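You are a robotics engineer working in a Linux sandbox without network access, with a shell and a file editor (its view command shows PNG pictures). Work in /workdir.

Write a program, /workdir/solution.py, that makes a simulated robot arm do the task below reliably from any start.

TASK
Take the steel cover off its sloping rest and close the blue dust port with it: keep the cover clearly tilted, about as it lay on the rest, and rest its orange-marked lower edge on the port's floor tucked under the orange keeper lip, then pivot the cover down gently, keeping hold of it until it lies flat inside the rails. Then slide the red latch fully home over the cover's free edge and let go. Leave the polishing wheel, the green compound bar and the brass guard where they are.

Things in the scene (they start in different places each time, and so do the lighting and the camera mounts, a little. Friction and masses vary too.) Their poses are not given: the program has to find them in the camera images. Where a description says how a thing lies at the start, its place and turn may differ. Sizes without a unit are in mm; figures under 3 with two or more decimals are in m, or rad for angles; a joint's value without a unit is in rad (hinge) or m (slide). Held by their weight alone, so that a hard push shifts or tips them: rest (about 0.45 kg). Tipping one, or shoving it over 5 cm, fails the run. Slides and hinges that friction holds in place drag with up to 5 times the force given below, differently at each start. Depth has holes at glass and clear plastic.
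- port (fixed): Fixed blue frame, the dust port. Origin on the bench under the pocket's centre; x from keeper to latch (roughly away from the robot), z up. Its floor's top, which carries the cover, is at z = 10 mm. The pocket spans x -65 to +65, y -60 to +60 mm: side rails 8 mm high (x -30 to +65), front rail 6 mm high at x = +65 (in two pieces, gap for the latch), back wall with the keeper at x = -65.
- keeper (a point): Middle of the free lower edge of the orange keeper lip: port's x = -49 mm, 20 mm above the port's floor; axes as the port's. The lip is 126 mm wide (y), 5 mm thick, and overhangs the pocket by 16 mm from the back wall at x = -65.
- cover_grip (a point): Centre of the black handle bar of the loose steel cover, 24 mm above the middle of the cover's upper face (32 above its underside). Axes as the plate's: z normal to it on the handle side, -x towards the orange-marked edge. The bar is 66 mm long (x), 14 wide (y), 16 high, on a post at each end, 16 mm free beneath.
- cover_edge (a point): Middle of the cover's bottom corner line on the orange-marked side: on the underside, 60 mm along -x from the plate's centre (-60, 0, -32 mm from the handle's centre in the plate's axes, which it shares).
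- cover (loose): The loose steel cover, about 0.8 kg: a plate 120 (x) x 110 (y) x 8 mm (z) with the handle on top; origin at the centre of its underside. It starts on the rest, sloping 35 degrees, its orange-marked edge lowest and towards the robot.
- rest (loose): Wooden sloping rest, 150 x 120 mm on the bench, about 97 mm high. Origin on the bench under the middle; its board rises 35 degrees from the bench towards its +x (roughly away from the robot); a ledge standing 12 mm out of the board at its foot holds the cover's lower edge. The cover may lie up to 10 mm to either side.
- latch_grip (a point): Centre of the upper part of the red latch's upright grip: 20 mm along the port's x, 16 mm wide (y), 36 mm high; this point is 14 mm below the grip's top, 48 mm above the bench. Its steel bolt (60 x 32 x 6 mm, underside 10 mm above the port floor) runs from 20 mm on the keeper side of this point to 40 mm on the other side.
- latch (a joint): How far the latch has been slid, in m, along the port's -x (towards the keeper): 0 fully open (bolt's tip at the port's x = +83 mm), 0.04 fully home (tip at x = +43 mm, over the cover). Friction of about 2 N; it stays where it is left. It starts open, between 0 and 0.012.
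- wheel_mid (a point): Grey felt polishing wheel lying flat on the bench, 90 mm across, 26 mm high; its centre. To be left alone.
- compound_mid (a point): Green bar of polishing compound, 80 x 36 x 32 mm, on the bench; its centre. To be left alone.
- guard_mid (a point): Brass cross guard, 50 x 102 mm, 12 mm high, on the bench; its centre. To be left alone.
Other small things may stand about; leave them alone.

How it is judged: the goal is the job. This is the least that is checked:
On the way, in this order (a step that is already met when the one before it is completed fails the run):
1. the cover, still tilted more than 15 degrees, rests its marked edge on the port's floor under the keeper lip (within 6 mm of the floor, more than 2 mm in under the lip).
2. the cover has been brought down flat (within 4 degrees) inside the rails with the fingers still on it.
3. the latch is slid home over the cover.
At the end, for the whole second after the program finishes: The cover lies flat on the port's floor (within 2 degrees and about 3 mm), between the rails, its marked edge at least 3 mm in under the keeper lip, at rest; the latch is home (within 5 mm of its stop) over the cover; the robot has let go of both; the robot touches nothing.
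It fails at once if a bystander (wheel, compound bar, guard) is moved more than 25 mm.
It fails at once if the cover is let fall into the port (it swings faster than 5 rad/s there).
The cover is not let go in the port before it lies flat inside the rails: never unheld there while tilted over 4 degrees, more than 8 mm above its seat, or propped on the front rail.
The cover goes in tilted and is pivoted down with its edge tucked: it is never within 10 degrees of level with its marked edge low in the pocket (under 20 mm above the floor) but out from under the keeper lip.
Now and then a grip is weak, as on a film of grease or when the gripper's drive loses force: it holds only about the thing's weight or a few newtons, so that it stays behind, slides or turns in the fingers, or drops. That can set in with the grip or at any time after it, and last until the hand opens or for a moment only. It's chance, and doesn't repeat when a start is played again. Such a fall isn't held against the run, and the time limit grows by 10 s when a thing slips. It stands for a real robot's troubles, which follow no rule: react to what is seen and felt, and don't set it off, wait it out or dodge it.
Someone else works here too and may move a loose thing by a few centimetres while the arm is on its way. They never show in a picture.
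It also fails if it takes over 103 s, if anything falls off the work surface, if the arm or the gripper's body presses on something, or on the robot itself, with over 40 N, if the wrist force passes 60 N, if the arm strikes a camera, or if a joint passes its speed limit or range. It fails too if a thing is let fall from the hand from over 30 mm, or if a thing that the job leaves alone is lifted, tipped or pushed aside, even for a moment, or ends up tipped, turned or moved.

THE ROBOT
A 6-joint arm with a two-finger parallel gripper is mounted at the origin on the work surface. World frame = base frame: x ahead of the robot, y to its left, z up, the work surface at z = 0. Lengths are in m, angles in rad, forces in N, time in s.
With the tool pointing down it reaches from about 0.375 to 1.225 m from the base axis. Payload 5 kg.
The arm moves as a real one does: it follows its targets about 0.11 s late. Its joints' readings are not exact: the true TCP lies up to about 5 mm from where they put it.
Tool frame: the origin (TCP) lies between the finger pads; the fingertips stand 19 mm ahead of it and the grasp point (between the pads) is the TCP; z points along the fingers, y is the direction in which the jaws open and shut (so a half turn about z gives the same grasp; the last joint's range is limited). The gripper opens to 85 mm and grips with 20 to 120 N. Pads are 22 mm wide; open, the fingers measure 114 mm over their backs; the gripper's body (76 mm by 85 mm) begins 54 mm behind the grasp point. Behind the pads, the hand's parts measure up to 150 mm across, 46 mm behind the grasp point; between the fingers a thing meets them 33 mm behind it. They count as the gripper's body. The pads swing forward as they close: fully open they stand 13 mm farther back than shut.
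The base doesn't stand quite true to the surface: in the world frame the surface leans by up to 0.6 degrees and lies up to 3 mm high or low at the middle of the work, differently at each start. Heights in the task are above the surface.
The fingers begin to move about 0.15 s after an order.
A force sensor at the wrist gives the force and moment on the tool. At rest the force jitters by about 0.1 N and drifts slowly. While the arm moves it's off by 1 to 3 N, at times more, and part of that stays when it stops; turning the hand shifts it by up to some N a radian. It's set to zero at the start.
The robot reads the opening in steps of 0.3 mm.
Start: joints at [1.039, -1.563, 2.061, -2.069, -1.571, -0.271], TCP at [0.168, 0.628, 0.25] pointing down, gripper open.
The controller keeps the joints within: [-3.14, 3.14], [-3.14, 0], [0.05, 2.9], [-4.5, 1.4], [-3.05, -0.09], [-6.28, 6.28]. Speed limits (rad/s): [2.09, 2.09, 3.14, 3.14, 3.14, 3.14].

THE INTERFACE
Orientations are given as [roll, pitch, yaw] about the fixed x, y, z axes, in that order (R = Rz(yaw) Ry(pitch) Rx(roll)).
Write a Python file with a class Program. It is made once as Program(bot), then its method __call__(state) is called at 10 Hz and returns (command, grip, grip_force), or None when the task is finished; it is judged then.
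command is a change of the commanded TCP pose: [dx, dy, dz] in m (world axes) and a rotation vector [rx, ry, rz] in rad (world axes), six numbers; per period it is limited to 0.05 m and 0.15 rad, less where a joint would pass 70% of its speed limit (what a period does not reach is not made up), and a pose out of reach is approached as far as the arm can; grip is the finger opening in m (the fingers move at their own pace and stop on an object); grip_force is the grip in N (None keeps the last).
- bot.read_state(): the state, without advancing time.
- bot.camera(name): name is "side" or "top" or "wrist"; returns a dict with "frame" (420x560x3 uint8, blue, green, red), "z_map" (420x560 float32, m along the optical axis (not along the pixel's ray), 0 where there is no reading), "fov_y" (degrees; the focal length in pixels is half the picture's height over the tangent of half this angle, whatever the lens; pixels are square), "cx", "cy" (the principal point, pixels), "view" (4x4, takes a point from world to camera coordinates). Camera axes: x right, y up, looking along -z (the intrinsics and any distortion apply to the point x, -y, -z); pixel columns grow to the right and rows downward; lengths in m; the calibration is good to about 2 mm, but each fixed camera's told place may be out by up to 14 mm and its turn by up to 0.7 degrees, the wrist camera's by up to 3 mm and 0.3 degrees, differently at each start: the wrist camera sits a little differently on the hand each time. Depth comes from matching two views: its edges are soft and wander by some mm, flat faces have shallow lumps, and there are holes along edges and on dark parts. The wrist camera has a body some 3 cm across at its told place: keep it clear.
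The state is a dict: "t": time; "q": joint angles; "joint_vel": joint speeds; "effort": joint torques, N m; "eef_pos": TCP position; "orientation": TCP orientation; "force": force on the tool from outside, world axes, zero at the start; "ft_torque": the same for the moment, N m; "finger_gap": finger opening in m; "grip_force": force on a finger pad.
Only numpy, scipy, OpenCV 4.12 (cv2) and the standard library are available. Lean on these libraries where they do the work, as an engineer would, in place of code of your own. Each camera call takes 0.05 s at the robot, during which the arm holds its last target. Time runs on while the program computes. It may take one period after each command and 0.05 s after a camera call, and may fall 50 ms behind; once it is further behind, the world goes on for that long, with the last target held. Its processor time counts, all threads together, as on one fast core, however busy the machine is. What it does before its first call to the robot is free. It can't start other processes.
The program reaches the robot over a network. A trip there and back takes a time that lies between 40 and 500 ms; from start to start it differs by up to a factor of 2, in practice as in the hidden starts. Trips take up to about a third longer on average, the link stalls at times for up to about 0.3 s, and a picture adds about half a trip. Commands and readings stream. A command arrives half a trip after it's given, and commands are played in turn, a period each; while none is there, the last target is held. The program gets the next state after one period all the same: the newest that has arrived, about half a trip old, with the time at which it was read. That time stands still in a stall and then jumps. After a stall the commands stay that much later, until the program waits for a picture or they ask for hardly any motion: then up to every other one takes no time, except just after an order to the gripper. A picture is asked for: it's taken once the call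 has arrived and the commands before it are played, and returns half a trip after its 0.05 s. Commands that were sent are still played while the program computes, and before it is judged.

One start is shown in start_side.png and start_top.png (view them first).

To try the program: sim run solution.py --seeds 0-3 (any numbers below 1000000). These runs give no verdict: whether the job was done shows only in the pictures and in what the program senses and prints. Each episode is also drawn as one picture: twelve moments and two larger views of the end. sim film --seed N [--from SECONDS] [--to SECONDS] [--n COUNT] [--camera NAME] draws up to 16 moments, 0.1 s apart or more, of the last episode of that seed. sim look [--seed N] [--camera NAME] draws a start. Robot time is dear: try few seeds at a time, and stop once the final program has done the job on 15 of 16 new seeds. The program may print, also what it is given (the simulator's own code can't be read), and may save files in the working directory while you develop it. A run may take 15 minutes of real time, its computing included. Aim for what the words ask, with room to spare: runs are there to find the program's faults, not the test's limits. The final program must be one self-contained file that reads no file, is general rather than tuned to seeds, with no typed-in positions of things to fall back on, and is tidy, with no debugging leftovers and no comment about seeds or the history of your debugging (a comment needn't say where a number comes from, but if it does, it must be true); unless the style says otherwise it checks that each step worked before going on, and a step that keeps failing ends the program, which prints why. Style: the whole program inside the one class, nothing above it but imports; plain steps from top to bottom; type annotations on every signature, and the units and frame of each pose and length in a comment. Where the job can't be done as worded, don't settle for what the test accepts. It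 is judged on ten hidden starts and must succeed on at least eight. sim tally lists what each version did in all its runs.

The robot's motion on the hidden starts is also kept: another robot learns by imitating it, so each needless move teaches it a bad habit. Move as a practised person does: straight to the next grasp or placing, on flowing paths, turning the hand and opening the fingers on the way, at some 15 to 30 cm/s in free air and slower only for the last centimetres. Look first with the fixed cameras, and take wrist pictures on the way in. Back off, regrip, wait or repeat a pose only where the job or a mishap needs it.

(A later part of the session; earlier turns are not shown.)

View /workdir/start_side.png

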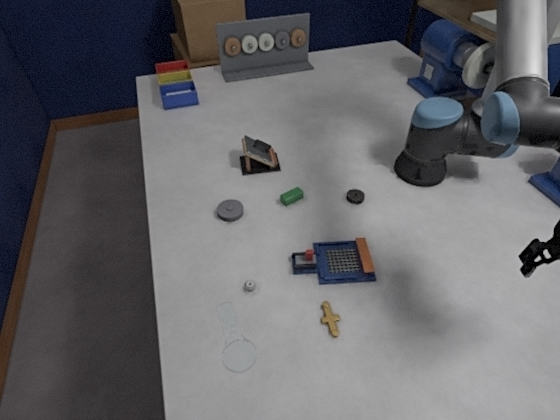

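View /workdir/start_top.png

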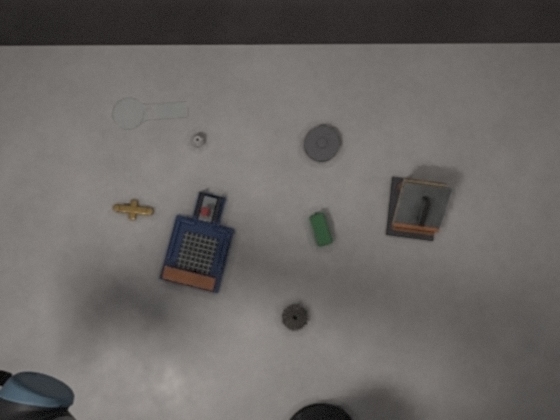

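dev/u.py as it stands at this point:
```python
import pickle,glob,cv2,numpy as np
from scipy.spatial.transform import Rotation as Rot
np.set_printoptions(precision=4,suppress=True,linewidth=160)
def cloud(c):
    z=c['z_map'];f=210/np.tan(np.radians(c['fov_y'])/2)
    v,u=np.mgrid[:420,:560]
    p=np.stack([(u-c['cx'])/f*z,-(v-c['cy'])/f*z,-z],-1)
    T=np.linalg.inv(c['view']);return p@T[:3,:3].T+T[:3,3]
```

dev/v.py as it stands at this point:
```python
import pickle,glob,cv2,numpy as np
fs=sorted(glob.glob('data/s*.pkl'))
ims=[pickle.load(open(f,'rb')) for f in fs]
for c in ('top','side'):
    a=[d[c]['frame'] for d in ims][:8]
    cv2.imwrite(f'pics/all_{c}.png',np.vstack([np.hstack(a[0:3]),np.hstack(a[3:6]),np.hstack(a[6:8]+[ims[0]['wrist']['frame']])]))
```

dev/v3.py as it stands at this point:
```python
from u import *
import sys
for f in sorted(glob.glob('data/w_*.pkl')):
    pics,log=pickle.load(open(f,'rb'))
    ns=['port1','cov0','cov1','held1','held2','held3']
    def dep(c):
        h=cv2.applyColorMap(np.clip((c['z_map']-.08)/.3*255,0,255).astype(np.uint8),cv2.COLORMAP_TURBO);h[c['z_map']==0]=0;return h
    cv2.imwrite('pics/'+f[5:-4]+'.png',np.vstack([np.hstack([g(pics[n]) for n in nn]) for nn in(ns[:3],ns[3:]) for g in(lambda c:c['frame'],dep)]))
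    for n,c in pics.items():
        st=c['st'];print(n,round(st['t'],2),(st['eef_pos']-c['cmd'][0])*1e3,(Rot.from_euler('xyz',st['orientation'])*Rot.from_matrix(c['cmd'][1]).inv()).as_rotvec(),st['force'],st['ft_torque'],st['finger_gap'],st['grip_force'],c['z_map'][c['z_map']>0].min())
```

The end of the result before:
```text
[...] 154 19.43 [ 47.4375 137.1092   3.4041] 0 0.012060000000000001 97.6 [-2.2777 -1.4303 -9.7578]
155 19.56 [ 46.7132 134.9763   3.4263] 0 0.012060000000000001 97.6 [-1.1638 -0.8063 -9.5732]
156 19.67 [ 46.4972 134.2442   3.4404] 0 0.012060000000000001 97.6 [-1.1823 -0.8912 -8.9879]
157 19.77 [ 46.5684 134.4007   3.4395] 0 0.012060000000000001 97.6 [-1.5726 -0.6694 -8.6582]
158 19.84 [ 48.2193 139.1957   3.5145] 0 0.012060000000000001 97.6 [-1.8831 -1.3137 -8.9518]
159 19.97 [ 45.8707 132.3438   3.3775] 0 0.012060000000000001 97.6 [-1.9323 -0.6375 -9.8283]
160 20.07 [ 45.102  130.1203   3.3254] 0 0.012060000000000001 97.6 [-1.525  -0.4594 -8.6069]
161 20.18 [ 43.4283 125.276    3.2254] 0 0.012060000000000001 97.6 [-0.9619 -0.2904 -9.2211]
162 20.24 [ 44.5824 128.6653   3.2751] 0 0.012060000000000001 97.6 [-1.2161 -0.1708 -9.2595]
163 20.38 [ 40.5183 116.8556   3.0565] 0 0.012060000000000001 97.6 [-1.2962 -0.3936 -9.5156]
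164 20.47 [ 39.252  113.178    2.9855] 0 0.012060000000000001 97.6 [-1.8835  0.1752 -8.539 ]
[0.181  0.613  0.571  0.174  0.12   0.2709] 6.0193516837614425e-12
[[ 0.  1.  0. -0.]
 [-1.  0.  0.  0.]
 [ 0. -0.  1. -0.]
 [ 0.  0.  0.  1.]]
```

```bash
cd /workdir; cat > solution.py <<'E'
from collections.abc import Generator, Iterator, Sequence
from types import SimpleNamespace
from typing import Any

import cv2
import numpy as np
from scipy.interpolate import BSpline
from scipy.optimize import least_squares
from scipy.spatial.transform import Rotation


class Program:
    """Close the dust port: fetch the cover, tuck it in, pivot it flat, slide the latch home.

    Lengths are in m, angles in rad, forces in N, times in s. A pose is a 4x4 matrix, in the
    world frame unless its comment names another.
    Port frame:  origin on the bench under the pocket's centre, x from keeper to latch, z up.
    Cover frame: origin at the middle of the marked bottom edge, x towards the free edge,
                 z towards the handle.
    """

    class Mishap(Exception):
        """A step did not work, and may be tried again."""

    PERIOD = 0.1                             # s
    ATTEMPTS = 4

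    # Port frame, m.
    FLOOR_Z = 0.010
    GRILLE_HALF = (0.045, 0.043)             # half sizes of the grille in the floor's middle
    ENTRY_X = -0.041                         # where the marked edge comes down, clear of the lip
    ENTRY_Z = 0.038                          # the marked edge's height before it goes in
    TUCK_X = -0.059                          # where the marked edge rests under the lip
    LATCH_TOP_Z = 0.062
    LATCH_HOLD_Z = 0.052                     # TCP height on the latch's grip
    LATCH_HOME_X = 0.063                     # centre of the latch's grip when it is home

    # Cover frame, m.
    PLATE_HALF = (0.060, 0.055)
    PLATE_TOP = (0.060, 0.0, 0.008)          # middle of the upper face
    HOLD = (0.060, 0.0, 0.034)               # TCP on the handle

    TILT = np.radians(34.0)                  # the cover's slope as it is carried and tucked in
    CARRY_Z = 0.11                           # m, world: the marked edge passes above the rest
    WIDE, NARROW = 0.085, 0.045              # finger openings, m
    COVER_GRIP, LATCH_GRIP = 100.0, 30.0     # N

    def __init__(self, bot: Any) -> None:
        self.bot = bot
        self.state: dict = {}
        self.target = np.eye(4)              # commanded TCP pose
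        self.opening = self.WIDE             # commanded finger opening, m
        self.grip_force = self.COVER_GRIP
        self.holding = False                 # whether the cover should be in the fingers
        self.lost_at: np.ndarray | None = None   # m, world: where the cover was last in the hand
        self.mount = np.eye(4)               # wrist camera's pose, tool frame
        self.port = np.eye(4)                # port's pose
        self.port_measured = False           # whether the wrist camera has refined it
        self.latch = np.zeros(3)             # m, port frame: centre of the top of the latch's grip
        self.cover = np.eye(4)               # cover's pose when last seen
        self.in_hand = np.eye(4)             # cover's pose, frame of the commanded TCP
        self.free_force = np.zeros(3)        # N, world: wrist force with the cover hanging free
        self.clear_spots = np.zeros((0, 3))  # m, world: bench points with room for the cover
        self.steps = self.job()

    def __call__(self, state: dict) -> tuple[np.ndarray, float, float] | None:
        self.state = state
        try:
            command = next(self.steps, None)
        except self.Mishap as mishap:
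            print(f"Giving up: {mishap}.")
            return None
        return None if command is None else (command, self.opening, self.grip_force)

    # ---------------------------------------------------------------- the job

    def job(self) -> Iterator[np.ndarray]:
        self.target = self.measured_tool()
        self.mount = np.linalg.inv(self.bot.camera("wrist")["view"] @ self.target)
        self.survey()
        if self.bearing(self.port) > self.bearing(self.cover):
            # The hand starts on the left, so it passes the port on its way to the cover.
            yield from self.move(self.port_viewpoint())
            self.measure_port(self.picture())

        for attempt in range(1, self.ATTEMPTS + 1):
            try:
                if self.holding:
                    yield from self.set_cover_aside()
                if self.lost_at is not None:
                    yield from self.search_for_cover()
                yield from self.grasp_cover()
                yield from self.carry_cover()
                yield from self.tuck_cover()
                yield from self.lower_cover()
                break
            except self.Mishap as mishap:
                if attempt == self.ATTEMPTS:
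                    raise
                print(f"Trying again: {mishap}.")
        yield from self.release(self.NARROW)

        for attempt in range(1, self.ATTEMPTS + 1):
            try:
                yield from self.slide_latch()
                break
            except self.Mishap as mishap:
                if attempt == self.ATTEMPTS:
                    raise
                print(f"Trying again: {mishap}.")
        print("Done: the cover lies flat in the port and the latch is home.")

    def grasp_cover(self) -> Iterator[np.ndarray]:
        """Look at the cover from just above its handle, go down along its normal and grip."""
        self.opening, self.grip_force = self.WIDE, self.COVER_GRIP
        viewpoint = self.cover @ self.pose((0.0, 0.0, 0.095)) @ self.hand(self.HOLD)
        yield from self.move(viewpoint, via=[self.shifted(viewpoint, 0.03)[:3, 3]]
                             if self.target[2, 3] > viewpoint[2, 3] + 0.03 else [])
        self.lost_at = self.place(self.cover, self.PLATE_TOP)
        self.cover = self.find_cover(self.picture(), self.lost_at, 0.14)

        grasp = self.cover @ self.hand(self.HOLD)
        self.opening = self.NARROW
        yield from self.move(grasp, via=[self.place(grasp, (0.0, 0.0, -0.05))], speed=0.15)
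        if not (yield from self.grip(0.014)):
            raise self.Mishap("the fingers missed the cover's handle")
        self.in_hand = np.linalg.inv(self.hand(self.HOLD))
        self.holding, self.lost_at = True, None

    def carry_cover(self) -> Iterator[np.ndarray]:
        """Bring the cover, tilted, to just above the pocket, and see how it sits in the hand."""
        entry = self.port @ self.pose((self.ENTRY_X, 0.0, self.ENTRY_Z), tilt=self.TILT)
        if self.in_pocket(self.cover):
            yield from self.back_out_of_pocket()
        else:
            # Waypoints of the marked edge, m, world.
            via = [self.at_carry_height(self.place(self.cover, (0.0, 0.0, 0.04)))]
            if not self.port_measured:
                yield from self.move_cover(self.port_viewpoint() @ self.in_hand, via)
                self.measure_port(self.picture())
                entry = self.port @ self.pose((self.ENTRY_X, 0.0, self.ENTRY_Z), tilt=self.TILT)
                via = []
            yield from self.move_cover(entry, via + [self.at_carry_height(entry[:3, 3])])
        self.inspect_hold(realign=True)
        self.free_force = self.state["force"].copy()

    def tuck_cover(self) -> Iterator[np.ndarray]:
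        """Curve the marked edge down and in under the lip, and rest it on the floor."""
        # Waypoint of the marked edge, m, world.
        via = [self.place(self.port, (self.ENTRY_X, 0.0, self.FLOOR_Z + 0.002))] * 2
        for _ in range(2):
            tucked = self.pose((self.TUCK_X, 0.0, self.FLOOR_Z + 0.0015), tilt=self.TILT)
            yield from self.move_cover(self.port @ tucked, via, speed=0.05)
            touched = yield from self.press(-self.port[:3, 2], 0.005, self.free_force, 2.0)
            cover = self.inspect_hold(realign=True)      # port frame
            error = np.abs(cover[:3, 3] - (self.TUCK_X, 0.0, self.FLOOR_Z))
            if touched and np.all(error < 0.003) and self.slope(cover) > self.TILT - 0.15:
                return
            via = []
        raise self.Mishap("the marked edge did not come to rest under the lip")

    def lower_cover(self) -> Iterator[np.ndarray]:
        """Pivot the cover flat about its marked edge, keeping the edge lightly on the floor."""
        for attempt in range(3):
            if attempt:
                reopened = self.pose((self.TUCK_X, 0.0, self.FLOOR_Z + 0.001), tilt=0.35)
                yield from self.move_cover(self.port @ reopened, speed=0.06)
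            seat = self.port @ self.pose((self.TUCK_X, 0.0, self.FLOOR_Z))
            give = 0.0                                   # m, world z: yielding to the floor
            for pose in self.path(seat, (), self.in_hand, speed=0.09, braking=0.08):
                support = self.state["force"][2] - self.free_force[2]
                if support > 25.0:
                    break
                give = np.clip(give + 1.5e-5 * (support - 3.0), -0.002, 0.004)
                yield from self.step(self.shifted(pose, give))
            yield from self.press(-self.port[:3, 2], 0.003, self.free_force, 6.0)
            if self.seated(self.inspect_hold(realign=False)):
                return
        raise self.Mishap("the cover does not lie flat inside the rails")

    def slide_latch(self) -> Iterator[np.ndarray]:
        """Grip the latch, slide it to its stop, let go, rise and check the result."""
        # The fingers centre the handle, so its apparent offset (m, tool y) is the camera's error.
        y = self.place(self.in_hand, self.HOLD)[1]
        grasp = self.port @ self.hand((self.latch[0], y, self.LATCH_HOLD_Z))
        self.grip_force = self.LATCH_GRIP
        yield from self.move(grasp, via=[self.place(grasp, (-0.02, 0.0, -0.02))], speed=0.2)
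        if (yield from self.grip(0.016)):
            nearly_home = self.hand((self.LATCH_HOME_X + 0.001, y, self.LATCH_HOLD_Z))
            yield from self.move(self.port @ nearly_home, speed=0.05)
            yield from self.press(-self.port[:3, 0], 0.005, self.state["force"].copy(), 7.0)
        yield from self.release(self.NARROW)

        yield from self.move(self.shifted(self.target, 0.07), speed=0.2)
        picture = self.picture()
        self.level_port(picture)
        self.latch = self.find_latch(picture)
        if self.latch[0] > self.LATCH_HOME_X + 0.003:
            raise self.Mishap("the latch is not home")
        plate = self.place(self.port, (0.0, 0.0, self.FLOOR_Z))
        if not self.seated(np.linalg.inv(self.port) @ self.find_cover(picture, plate, 0.1)):
            raise self.Mishap("the cover does not lie flat under the latch")

    # ---------------------------------------------------------------- after a mishap

    def back_out_of_pocket(self) -> Iterator[np.ndarray]:
        """Tilt the held cover up about its marked edge and draw it out from under the lip."""
        edge = self.place(np.linalg.inv(self.port), (self.target @ self.in_hand)[:3, 3])  # port
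        x, z = max(edge[0], self.TUCK_X + 0.002), max(edge[2], self.FLOOR_Z + 0.0015)
        yield from self.move_cover(self.port @ self.pose((x, 0.0, z), tilt=self.TILT), speed=0.09)
        entry = self.port @ self.pose((self.ENTRY_X, 0.0, self.ENTRY_Z), tilt=self.TILT)
        corner = self.place(self.port, (max(x, self.ENTRY_X), 0.0, z))                    # world
        yield from self.move_cover(entry, [corner] * 2, speed=0.06)

    def set_cover_aside(self) -> Iterator[np.ndarray]:
        """Lay a badly held cover on the nearest clear patch of bench, to take a new grip."""
        if self.in_pocket(self.target @ self.in_hand):
            yield from self.back_out_of_pocket()
        if not len(self.clear_spots):
            raise self.Mishap("there is no clear patch of bench to lay the cover on")
        cover = self.target @ self.in_hand
        spot = self.clear_spots[np.argmin(np.linalg.norm(self.clear_spots - cover[:3, 3], axis=1))]
        laid = self.pose(spot, yaw=self.heading(self.port)) @ self.pose((-0.06, 0.0, 0.0))
        yield from self.move_cover(self.shifted(laid, 0.05), [self.at_carry_height(cover[:3, 3]),
                                                              self.at_carry_height(laid[:3, 3])])
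        picture = self.picture()
        self.measure_hold(picture)
        hanging = self.state["force"].copy()
        laid[2, 3] -= self.place(np.linalg.inv(picture.bench), laid[:3, 3])[2]
        yield from self.move_cover(self.shifted(laid, 0.002), speed=0.06)
        if not (yield from self.press(np.array([0.0, 0.0, -1.0]), 0.015, hanging, 4.0)):
            raise self.Mishap("the cover did not meet the bench")
        self.cover = self.target @ self.in_hand
        yield from self.release(self.NARROW)

    def search_for_cover(self) -> Iterator[np.ndarray]:
        """Rise and look around the place where the cover went missing."""
        self.opening = self.WIDE
        x, y, _ = self.lost_at
        yaw = np.arctan2(y, x)
        for height in (0.2, 0.36):                       # of the TCP, m, world
            viewpoint = self.pose((x, y, height), yaw) @ self.pose((-0.06, 0.0, 0.0), tilt=0.3)
            yield from self.move(viewpoint @ self.hand((0.0, 0.0, 0.0)),
                                 via=[self.place(self.target, (0.0, 0.0, -0.06))])
            try:
                self.cover = self.find_cover(self.picture(), self.lost_at, 0.1 + height)
                return
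            except self.Mishap:
                continue
        raise self.Mishap("the cover is nowhere to be seen with its handle up")

    # ---------------------------------------------------------------- checks

    def inspect_hold(self, realign: bool) -> np.ndarray:
        """Measure the held cover and the port in one picture; the cover's pose, port frame."""
        picture = self.picture()
        self.level_port(picture)
        slip = self.hand(self.HOLD) @ self.measure_hold(picture)    # nominal cover frame
        shift = np.abs(self.place(slip, self.HOLD) - self.HOLD)
        cover = np.linalg.inv(self.port) @ self.cover
        if not self.seated(cover) and (self.slope(slip) > 0.2 or shift[0] > 0.018 or shift[2] > 0.01):
            raise self.Mishap("the cover has slipped in the fingers")
        if realign:
            # The latch shows beyond the free edge and ties the port to this picture.
            try:
                drift = self.find_latch(picture) - self.latch       # m, port frame
            except self.Mishap:
                drift = np.zeros(3)
            if np.linalg.norm(drift) < 0.007:
                self.port = self.port @ self.pose((drift[0], drift[1], 0.0))
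        return np.linalg.inv(self.port) @ self.cover

    def seated(self, cover: np.ndarray) -> bool:
        """Whether a cover at this pose (port frame) lies on the floor, inside the rails."""
        centre = self.place(cover, (self.PLATE_HALF[0], 0.0, 0.0)) - (0.0, 0.0, self.FLOOR_Z)
        return bool(self.slope(cover) < np.radians(1.8) and cover[0, 0] > 0.99
                    and np.all(np.abs(centre) < (0.008, 0.008, 0.0025)))

    def in_pocket(self, cover: np.ndarray) -> bool:
        """Whether the marked edge of a cover at this pose is down in the pocket, near the lip."""
        local = np.linalg.inv(self.port) @ cover
        x, y, z = local[:3, 3]
        return bool(-0.07 < x < -0.03 and abs(y) < 0.03 and z < 0.03 and local[0, 0] > 0.6)

    # ---------------------------------------------------------------- motion

    def step(self, pose: np.ndarray) -> Iterator[np.ndarray]:
        """Command one period's motion to a TCP pose, and notice if the cover has gone."""
        turn = Rotation.from_matrix(pose[:3, :3] @ self.target[:3, :3].T).as_rotvec()
        command = np.concatenate([pose[:3, 3] - self.target[:3, 3], turn])
        self.target = pose
        yield command
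        if self.holding and self.state["finger_gap"] < 0.006:
            self.holding, self.lost_at = False, self.state["eef_pos"].copy()
            raise self.Mishap("the cover has slipped out of the fingers")

    def path(self, goal: np.ndarray, via: Sequence[np.ndarray], frame: np.ndarray,
             speed: float, braking: float = 0.4) -> list[np.ndarray]:
        """TCP poses, one a period, that take `frame` (a pose in the tool frame) to `goal`.

        The path rounds the corners at `via` (m, world). `speed` is in m/s and `braking` in
        m/s^2; a radian of turning counts as 0.3 m of travel.
        """
        start = self.target @ frame
        corners = np.array([start[:3, 3], *via, goal[:3, 3]])
        degree = min(2, len(corners) - 1)
        knots = np.pad(np.linspace(0.0, 1.0, len(corners) - degree + 1), degree, mode="edge")
        points = BSpline(knots, corners, degree)(np.linspace(0.0, 1.0, 200))
        travel = np.r_[0.0, np.cumsum(np.linalg.norm(np.diff(points, axis=0), axis=1) + 1e-9)]
        turn = Rotation.from_matrix(goal[:3, :3] @ start[:3, :3].T).as_rotvec()
        length = np.hypot(travel[-1], 0.3 * np.linalg.norm(turn))

        share = np.linspace(0.0, 1.0, 400)
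        middle = length * (share[1:] + share[:-1]) / 2
        pace = np.minimum(speed, np.sqrt(2 * np.minimum(0.6 * middle, braking * (length - middle))))
        times = np.r_[0.0, np.cumsum(length * np.diff(share) / pace)]
        ticks = np.linspace(0.0, times[-1], int(np.ceil(times[-1] / self.PERIOD)) + 1)[1:]

        poses = []
        for done in np.interp(ticks, times, share):
            pose = np.eye(4)
            pose[:3, :3] = Rotation.from_rotvec(done * turn).as_matrix() @ start[:3, :3]
            pose[:3, 3] = [np.interp(done * travel[-1], travel, axis) for axis in points.T]
            poses.append(pose @ np.linalg.inv(frame))
        return poses

    def move(self, goal: np.ndarray, via: Sequence[np.ndarray] = (),
             speed: float = 0.28) -> Iterator[np.ndarray]:
        """Take the TCP to a pose, by way of points in m, world; speed in m/s."""
        for pose in self.path(goal, via, np.eye(4), speed):
            yield from self.step(pose)

    def move_cover(self, goal: np.ndarray, via: Sequence[np.ndarray] = (),
                   speed: float = 0.25) -> Iterator[np.ndarray]:
        """Take the held cover to a pose, its marked edge by way of points in m, world."""
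        for pose in self.path(goal, via, self.in_hand, speed, braking=0.25):
            yield from self.step(pose)

    def press(self, direction: np.ndarray, reach: float, reference: np.ndarray,
              threshold: float) -> Generator[np.ndarray, None, bool]:
        """Creep up to `reach` (m) along a world direction; whether something pushed back.

        That is when the force against the motion exceeds `reference` (N, world) by `threshold`.
        """
        stride, crept, waited, read_at = 0.0003, 0.0, 0, None
        while (reference - self.state["force"]) @ direction < threshold:
            waited += crept >= reach
            if waited > 6:
                return False
            pose = self.target.copy()
            if crept < reach and self.state["t"] != read_at:     # stand still while the link stalls
                pose[:3, 3] += stride * direction
                crept += stride
            read_at = self.state["t"]
            yield from self.step(pose)
        return True

    def grip(self, width: float) -> Generator[np.ndarray, None, bool]:
        """Shut the fingers; whether they stopped on something about `width` (m) wide."""
        self.opening = 0.0
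        for _ in range(25):
            before = self.state
            yield from self.step(self.target)
            gap = self.state["finger_gap"]
            stopped = self.state["t"] > before["t"] and abs(gap - before["finger_gap"]) < 0.001
            if gap < width + 0.003 and (stopped or self.state["grip_force"] > 0.6 * self.grip_force):
                return gap > width - 0.006
        return False

    def release(self, opening: float) -> Iterator[np.ndarray]:
        """Open the fingers to `opening` (m) and wait until they have let go."""
        self.holding, self.opening = False, opening
        for _ in range(25):
            yield from self.step(self.target)
            if self.state["finger_gap"] > 0.02:
                return
        raise self.Mishap("the fingers do not open")

    def port_viewpoint(self) -> np.ndarray:
        """TCP pose for a picture of the port; with the cover in the way, from beside it."""
        y = 0.175 if self.holding else 0.03              # m, port frame
        return self.port @ self.pose((-0.07, y, 0.175), tilt=self.TILT) @ self.hand((0.0, 0.0, 0.0))

    # ---------------------------------------------------------------- vision

    def picture(self, camera: str = "wrist") -> SimpleNamespace:
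        """Take a picture: per pixel its point and ray (m, world), height and colour classes."""
        shot = self.bot.camera(camera)
        self.state = self.bot.read_state()
        if np.linalg.norm(self.state["eef_pos"] - self.target[:3, 3]) > 0.01:
            self.target = self.measured_tool()           # the arm could not reach its target

        depth, eye = shot["z_map"], np.linalg.inv(shot["view"])
        focal = depth.shape[0] / 2 / np.tan(np.radians(shot["fov_y"]) / 2)
        rows, columns = np.indices(depth.shape)
        rays = np.dstack([(columns - shot["cx"]) / focal, (shot["cy"] - rows) / focal,
                          -np.ones(depth.shape)]).astype(np.float32)
        rays = cv2.transform(rays, eye[:3, :3])
        points = rays * depth[..., None] + eye[:3, 3].astype(np.float32)
        valid, tool = depth > 0, eye @ np.linalg.inv(self.mount)
        if camera == "wrist":
            local = self.seen_from(tool, points)
            valid &= (local[..., 2] > 0.021) | ((np.abs(local[..., 0]) > 0.03) & (local[..., 2] > -0.02))

        low = valid & (np.abs(points[..., 2]) < (0.014 if camera == "wrist" else 0.03))
        if self.port_measured:
            local = self.seen_from(self.port, points)
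            low &= (np.abs(local[..., 0] - 0.04) > 0.13) | (np.abs(local[..., 1]) > 0.085)
        bench = self.fit_plane(points[low], 0.002 if camera == "wrist" else 0.008)

        # The bench is grey, so its colour is the light's.
        light = np.median(shot["frame"][low][::20], axis=0)
        colour = (cv2.GaussianBlur(shot["frame"].astype(np.float32), (0, 0), 0.8) + 4.0) / light
        b, g, r = np.moveaxis(colour, 2, 0)
        return SimpleNamespace(
            eye=eye[:3, 3], tool=tool, rays=rays, points=points, valid=valid, no_depth=depth == 0,
            bench=bench, height=self.seen_from(bench, points)[..., 2],
            blue=(b > 1.45 * r) & (b > 1.15 * g), orange=(r > 1.25 * g) & (g > 1.1 * b),
            red=(r > 1.6 * g) & (r > 1.6 * b))

    def survey(self) -> None:
        """Find the port, the cover and the clear parts of the bench roughly, from above."""
        top = self.picture("top")
        points = self.seen_from(top.bench, top.points)   # world axes, but z from the bench
        points[..., :2] = top.points[..., :2]
        radius = np.hypot(points[..., 0], points[..., 1])
        in_reach = top.valid & (radius > 0.33) & (radius < 1.0) & (top.height < 0.16)

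        frame = points[self.largest(in_reach & top.blue & (top.height < 0.04), "the port")]
        beside = np.linalg.norm(points - frame.mean(0), axis=2) < 0.125
        keeper = points[self.largest(beside & in_reach & top.orange, "the keeper")][:, :2]
        forward = np.linalg.eigh(np.cov(keeper.T))[1][:, 0]
        forward *= np.sign(forward @ (frame.mean(0)[:2] - keeper.mean(0)))
        self.port = self.pose((*(keeper.mean(0) + 0.064 * forward), 0.0), np.arctan2(*forward[::-1]))

        count, labels, stats, _ = cv2.connectedComponentsWithStats(np.uint8(in_reach & (top.height > 0.045)))
        for label in 1 + np.argsort(-stats[1:count, cv2.CC_STAT_AREA]):
            face = self.fit_plane(points[labels == label], 0.005)
            if abs(self.slope(face) - self.TILT) < 0.15:
                break
        else:
            raise self.Mishap("the cover is not to be seen on its rest")
        local = self.seen_from(face, points)
        plate = in_reach & (top.height > 0.025) & (np.abs(local[..., 2]) < 0.006)
        centre = points[plate & (np.linalg.norm(local, axis=2) < 0.1)].mean(0)
        self.cover = (self.pose(centre, np.arctan2(-face[1, 2], -face[0, 2]), self.TILT)
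                      @ self.pose(np.negative(self.PLATE_TOP)))

        # Clear plastic shows only as holes in the depth, so holes count as things too.
        taken = cv2.medianBlur(np.uint8(top.no_depth | (np.abs(top.height) > 0.008)), 5)
        pixel = np.median(np.linalg.norm(np.diff(points, axis=1), axis=2)[in_reach[:, 1:]])  # m
        room = pixel * cv2.distanceTransform(np.pad(1 - taken, 1), cv2.DIST_L2, 5)[1:-1, 1:-1]
        self.clear_spots = points[in_reach & (room > 0.13) & (radius > 0.48) & (radius < 0.85)]

    def measure_port(self, picture: SimpleNamespace) -> None:
        """Refine the port's pose from the outline of its grille, and find the latch."""
        self.level_port(picture)
        floor = self.on_plane(picture, self.port, self.FLOOR_Z + 0.0005)
        level = np.abs(picture.height - self.FLOOR_Z) < 0.004
        grille = self.largest(picture.valid & level & ~picture.blue
                              & (np.linalg.norm(floor, axis=2) < 0.1), "the port's grille")
        rim = self.outline(grille, picture.blue & level, 2)
        self.port = self.port @ self.fit_rectangle(floor[rim], self.GRILLE_HALF,
                                                   floor[grille].mean(0), "the port's grille")
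        self.latch = self.find_latch(picture)
        self.port_measured = True

    def level_port(self, picture: SimpleNamespace) -> None:
        """Stand the port's pose on the bench as this picture shows it."""
        local = np.linalg.inv(picture.bench) @ self.port
        self.port = picture.bench @ self.pose((*local[:2, 3], 0.0), self.heading(local))

    def find_latch(self, picture: SimpleNamespace) -> np.ndarray:
        """Centre of the top of the latch's red grip, m, port frame."""
        top = self.on_plane(picture, self.port, self.LATCH_TOP_Z)
        level = picture.valid & (np.abs(picture.height - self.LATCH_TOP_Z) < 0.003)
        near = np.linalg.norm(top - (0.083, 0.0), axis=2) < 0.05
        face = top[self.largest(picture.red & level & near, "the latch")]
        low, high = np.percentile(face, (3, 97), axis=0)
        if np.any(np.abs(high - low - (0.0188, 0.015)) > 0.003):
            raise self.Mishap("the latch is partly hidden")
        return np.array([*(low + high) / 2, self.LATCH_TOP_Z])

    def measure_hold(self, picture: SimpleNamespace) -> np.ndarray:
        """Measure the held cover; its pose in the tool frame."""
        cover = self.find_cover(picture, self.place(picture.tool, (0.0, 0.0, 0.025)), 0.1, held=True)
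        in_tool = np.linalg.inv(picture.tool) @ cover
        self.cover = self.measured_tool() @ in_tool
        self.in_hand = np.linalg.inv(self.target) @ self.cover      # takes in the arm's sag
        return in_tool

    def find_cover(self, picture: SimpleNamespace, near: np.ndarray, radius: float,
                   held: bool = False) -> np.ndarray:
        """The cover's pose, searched for within `radius` (m) of a point (m, world)."""
        candidates = (picture.valid & ~picture.blue & (picture.height > 0.004)
                      & (np.linalg.norm(picture.points - near, axis=2) < radius))
        for _ in range(4):
            face = self.fit_plane(picture.points[candidates], 0.0015)
            flat = candidates & (np.abs(self.seen_from(face, picture.points)[..., 2]) < 0.003)
            plate = self.largest(flat, "the cover")
            try:
                return self.fit_cover(picture, plate, held)
            except self.Mishap:
                candidates &= ~plate
        raise self.Mishap("the cover is not to be seen")

    def fit_cover(self, picture: SimpleNamespace, plate: np.ndarray, held: bool) -> np.ndarray:
        """The cover's pose, given the pixels of a flat face that may be its plate."""
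        face = self.fit_plane(picture.points[plate & picture.valid], 0.0015)
        local = self.seen_from(face, picture.points)
        flat = self.on_plane(picture, face, 0.0)
        if self.slope(face) > 0.95:
            raise self.Mishap("the face is too steep")

        # A first guess of its middle and direction (m, face frame), from the hand or the handle.
        if held:
            tool = np.linalg.inv(face) @ picture.tool
            forward = tool[:2, 0] / np.linalg.norm(tool[:2, 0])
            ahead = np.percentile((flat[plate] - tool[:2, 3]) @ forward, 99.5)
            middle = tool[:2, 3] + (ahead - self.PLATE_HALF[0]) * forward
        else:
            raised = (picture.valid & (np.abs(local[..., 2] - 0.031) < 0.005)
                      & (np.linalg.norm(local[..., :2], axis=2) < 0.06))
            handle = local[self.largest(raised, "the handle") & raised][:, :2]
            spread, axes = np.linalg.eigh(np.cov(handle.T))
            if not (0.012 ** 2 < spread[1] < 0.025 ** 2 and spread[0] < 0.008 ** 2):
                raise self.Mishap("the face has no handle")
            middle, forward = handle.mean(0), axes[:, 1]
            mark = (flat[plate & picture.orange] - middle) @ forward
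            if len(mark) > 50:
                forward = -np.sign(np.median(mark)) * forward
            else:                                        # the mark may be under the lip
                forward = np.sign(forward @ (face[:3, :2].T @ self.port[:3, 0])) * forward
        guess = face @ self.pose((*middle, 0.0), np.arctan2(*forward[::-1]))

        beyond = picture.blue | (picture.valid & (local[..., 2] < -0.004))
        rim = self.on_plane(picture, guess, 0.0)[self.outline(plate, beyond, 4)]
        fit = self.fit_rectangle(rim, self.PLATE_HALF, np.zeros(2), "the cover's plate")
        return guess @ fit @ self.pose(np.negative(self.PLATE_TOP))

    def fit_rectangle(self, rim: np.ndarray, half: tuple[float, float], centre: np.ndarray,
                      name: str) -> np.ndarray:
        """Pose of a rectangle in the frame of points on its rim, from a rough centre (all in m)."""
        def outside(fit: np.ndarray) -> np.ndarray:
            x, y, yaw, margin = fit
            turn = np.array([[np.cos(yaw), -np.sin(yaw)], [np.sin(yaw), np.cos(yaw)]])
            return np.abs((rim - (x, y)) @ turn) - half - margin

        def errors(fit: np.ndarray) -> np.ndarray:
            return np.r_[outside(fit).max(axis=1), 3.0 * fit[3]]

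        fit = np.array([*centre, 0.0, 0.0])
        for scale in (0.003, 0.0007):
            fit = least_squares(errors, fit, loss="cauchy", f_scale=scale, x_scale=(1, 1, 20, 1)).x
        on_sides = np.sum((np.abs(outside(fit)) < 0.002) & (errors(fit)[:-1, None] < 0.002), axis=0)
        if on_sides.min() < 30 or on_sides.sum() < 0.5 * len(rim) or abs(fit[3]) > 0.003:
            raise self.Mishap(f"{name} does not show its shape")
        return self.pose((fit[0], fit[1], 0.0), fit[2])

    def fit_plane(self, points: np.ndarray, tolerance: float) -> np.ndarray:
        """A pose, z upwards, on the plane that most points (m) lie within `tolerance` (m) of."""
        if len(points) < 50:
            raise self.Mishap("too little of a face is to be seen")
        points = points[::1 + len(points) // 4000].astype(float)
        a, b, c = points[np.random.default_rng(0).integers(len(points), size=(3, 150))]
        normals = np.cross(b - a, c - a) + 1e-12
        normals /= np.linalg.norm(normals, axis=1, keepdims=True)
        near = np.abs(points @ normals.T - np.sum(a * normals, axis=1)) < tolerance
        inliers = near[:, np.argmax(near.sum(axis=0))]
        for _ in range(3):
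            centre = points[inliers].mean(0)
            normal = np.linalg.eigh(np.cov(points[inliers].T))[1][:, 0]
            inliers = np.abs((points - centre) @ normal) < tolerance
        pose = self.pose(centre)
        pose[:3, :3] = Rotation.align_vectors(np.copysign(1, normal[2]) * normal, (0, 0, 1))[0].as_matrix()
        return pose

    def largest(self, mask: np.ndarray, name: str) -> np.ndarray:
        """The largest connected part of a mask, with its pinholes filled."""
        closed = cv2.morphologyEx(np.uint8(mask), cv2.MORPH_CLOSE, np.ones((3, 3), np.uint8))
        count, labels, stats, _ = cv2.connectedComponentsWithStats(closed, connectivity=4)
        if count < 2 or stats[1:, cv2.CC_STAT_AREA].max() < 40:
            raise self.Mishap(f"{name} is not to be seen")
        return labels == 1 + np.argmax(stats[1:, cv2.CC_STAT_AREA])

    @staticmethod
    def outline(mask: np.ndarray, neighbour: np.ndarray, reach: int) -> np.ndarray:
        """The pixels of a mask's outer contour that lie within `reach` pixels of `neighbour`."""
        contours, _ = cv2.findContours(np.uint8(mask), cv2.RETR_EXTERNAL, cv2.CHAIN_APPROX_NONE)
        drawn = cv2.drawContours(np.zeros(mask.shape, np.uint8), contours, -1, 1)
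        return (drawn & cv2.dilate(np.uint8(neighbour), np.ones((2 * reach + 1,) * 2, np.uint8))) > 0

    def on_plane(self, picture: SimpleNamespace, frame: np.ndarray, z: float) -> np.ndarray:
        """Per pixel, x and y (m, in `frame`) of where its ray meets that frame's height z."""
        eye = self.place(np.linalg.inv(frame), picture.eye).astype(np.float32)
        rays = cv2.transform(picture.rays, frame[:3, :3].T)
        return eye[:2] + rays[..., :2] * ((z - eye[2]) / np.minimum(rays[..., 2:], -1e-3))

    # ---------------------------------------------------------------- geometry

    def measured_tool(self) -> np.ndarray:
        """The TCP's pose as the joints report it."""
        pose = self.pose(self.state["eef_pos"])
        pose[:3, :3] = Rotation.from_euler("xyz", self.state["orientation"]).as_matrix()
        return pose

    def at_carry_height(self, point: np.ndarray) -> np.ndarray:
        """A point (m, world) raised to the carrying height."""
        return np.array([point[0], point[1], max(point[2], self.CARRY_Z)])

    def hand(self, point: Sequence[float]) -> np.ndarray:
        """Tool pose at a point (m) of some frame: fingers along its -z, camera on its +x side."""
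        return self.pose(point) @ np.diag([1.0, -1.0, -1.0, 1.0])

    def shifted(self, pose: np.ndarray, rise: float) -> np.ndarray:
        """A pose raised by `rise` (m, world z)."""
        return self.pose((0.0, 0.0, rise)) @ pose

    @staticmethod
    def pose(point: Sequence[float], yaw: float = 0.0, tilt: float = 0.0) -> np.ndarray:
        """Pose at a point (m) whose x axis heads along `yaw` and rises by `tilt` (rad)."""
        pose = np.eye(4)
        pose[:3, :3] = Rotation.from_euler("ZY", (yaw, -tilt)).as_matrix()
        pose[:3, 3] = point
        return pose

    @staticmethod
    def place(pose: np.ndarray, point: Sequence[float]) -> np.ndarray:
        """A point (m) given in a pose's own frame, in the frame that the pose is given in."""
        return pose[:3, :3] @ point + pose[:3, 3]

    @staticmethod
    def seen_from(pose: np.ndarray, points: np.ndarray) -> np.ndarray:
        """An image of points (m, world) in a pose's own frame."""
        return cv2.transform(points, np.linalg.inv(pose)[:3])

    @staticmethod
    def slope(pose: np.ndarray) -> float:
        """Angle (rad) between a pose's z axis and that of the frame it is given in."""
        return float(np.arccos(np.clip(pose[2, 2], -1.0, 1.0)))

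    @staticmethod
    def heading(pose: np.ndarray) -> float:
        """Direction (rad, about z) of a pose's x axis."""
        return float(np.arctan2(pose[1, 0], pose[0, 0]))

    @staticmethod
    def bearing(pose: np.ndarray) -> float:
        """Direction (rad, about world z) from the robot's base to a pose."""
        return float(np.arctan2(pose[1, 3], pose[0, 3]))
E
cat > dev/off.py <<'E'
from u import *
import sys,time;sys.path.insert(0,'.')
from solution import Program
def d(T): return str(np.round(T[:3,3]*1e3,1))+str(np.round(Rot.from_matrix(T[:3,:3]).as_euler('ZYX',degrees=True),2))
class Bot:
    def camera(s,n): return s.c
    def read_state(s): return s.c['st']
for f in sorted(glob.glob('data/s*.pkl')):
    D=pickle.load(open(f,'rb'));b=Bot();p=Program(b);b.c=D['top'];b.c['st']=D['st'];p.state=D['st'];p.target=p.measured_tool();t=time.time();p.survey();print(f,d(p.port),d(p.cover),len(p.clear_spots),round(time.time()-t,2))
for f in sorted(glob.glob('data/w_*.pkl')):
    pics,log=pickle.load(open(f,'rb'));b=Bot();p=Program(b)
    def pic(n):
        b.c=pics[n];p.state=b.c['st'];p.target=p.measured_tool();return p.picture()
    pic('port1');p.mount=np.linalg.inv(b.c['view']@p.target)
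    b.c=pics['top'];p.survey();print(f,d(p.port),d(p.cover))
    for n in('port0','port1'):
        t=time.time();p.measure_port(pic(n));print(n,d(p.port),p.latch*1e3,round(time.time()-t,2))
    for n in('cov0','cov1'):
        t=time.time();p.cover=p.find_cover(pic(n),p.place(p.cover,p.PLATE_TOP),.14);print(n,d(p.cover),round(time.time()-t,2))
    for n in('held0','held1','held2','held3'):
        t=time.time();P=pic(n);print(n,d(p.hand(p.HOLD)@p.measure_hold(P)),d(p.cover),round(time.time()-t,2))
    p.level_port(P)
    try: print(p.find_latch(P)*1e3)
    except Exception as e: print(e)
E
OMP_NUM_THREADS=1 python3 dev/off.py
```

```text
data/s0_876.pkl [559.5 149.    0. ][-17.59   0.     0.  ] [ 484.1 -267.4   27.9][  6.36 -34.     0.  ] 30973 0.08
data/s1_1182.pkl [574.8 277.1   0. ][-16.11   0.     0.  ] [ 409.9 -254.7   26.3][ -9.68 -34.     0.  ] 33248 0.04
data/s2_1184.pkl [ 549.5 -119.5    0. ][3.64 0.   0.  ] [519.7 181.8  27.7][-36.34 -34.     0.  ] 38400 0.04
data/s3_1180.pkl [ 544.8 -129.4    0. ][14.99  0.    0.  ] [595.5 278.7  26.7][-22.77 -34.     0.  ] 38163 0.04
data/s4_1185.pkl [549.5 144.6   0. ][-15.83   0.     0.  ] [ 418.2 -195.8   26.9][ -7.38 -34.    -0.  ] 36715 0.04
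Traceback (most recent call last):
  File "/workdir/dev/off.py", line 9, in <module>
    D=pickle.load(open(f,'rb'));b=Bot();p=Program(b);b.c=D['top'];b.c['st']=D['st'];p.state=D['st'];p.target=p.measured_tool();t=time.time();p.survey();print(f,d(p.port),d(p.cover),len(p.clear_spots),round(time.time()-t,2))
                                                                                                                                             ~~~~~~~~^^
  File "/workdir/solution.py", line 429, in survey
    frame = points[self.largest(in_reach & top.blue & (top.height < 0.04), "the port")]
                   ~~~~~~~~~~~~^^^^^^^^^^^^^^^^^^^^^^^^^^^^^^^^^^^^^^^^^^^^^^^^^^^^^^^
  File "/workdir/solution.py", line 583, in largest
    raise self.Mishap(f"{name} is not to be seen")
solution.Program.Mishap: the port is not to be seen
```

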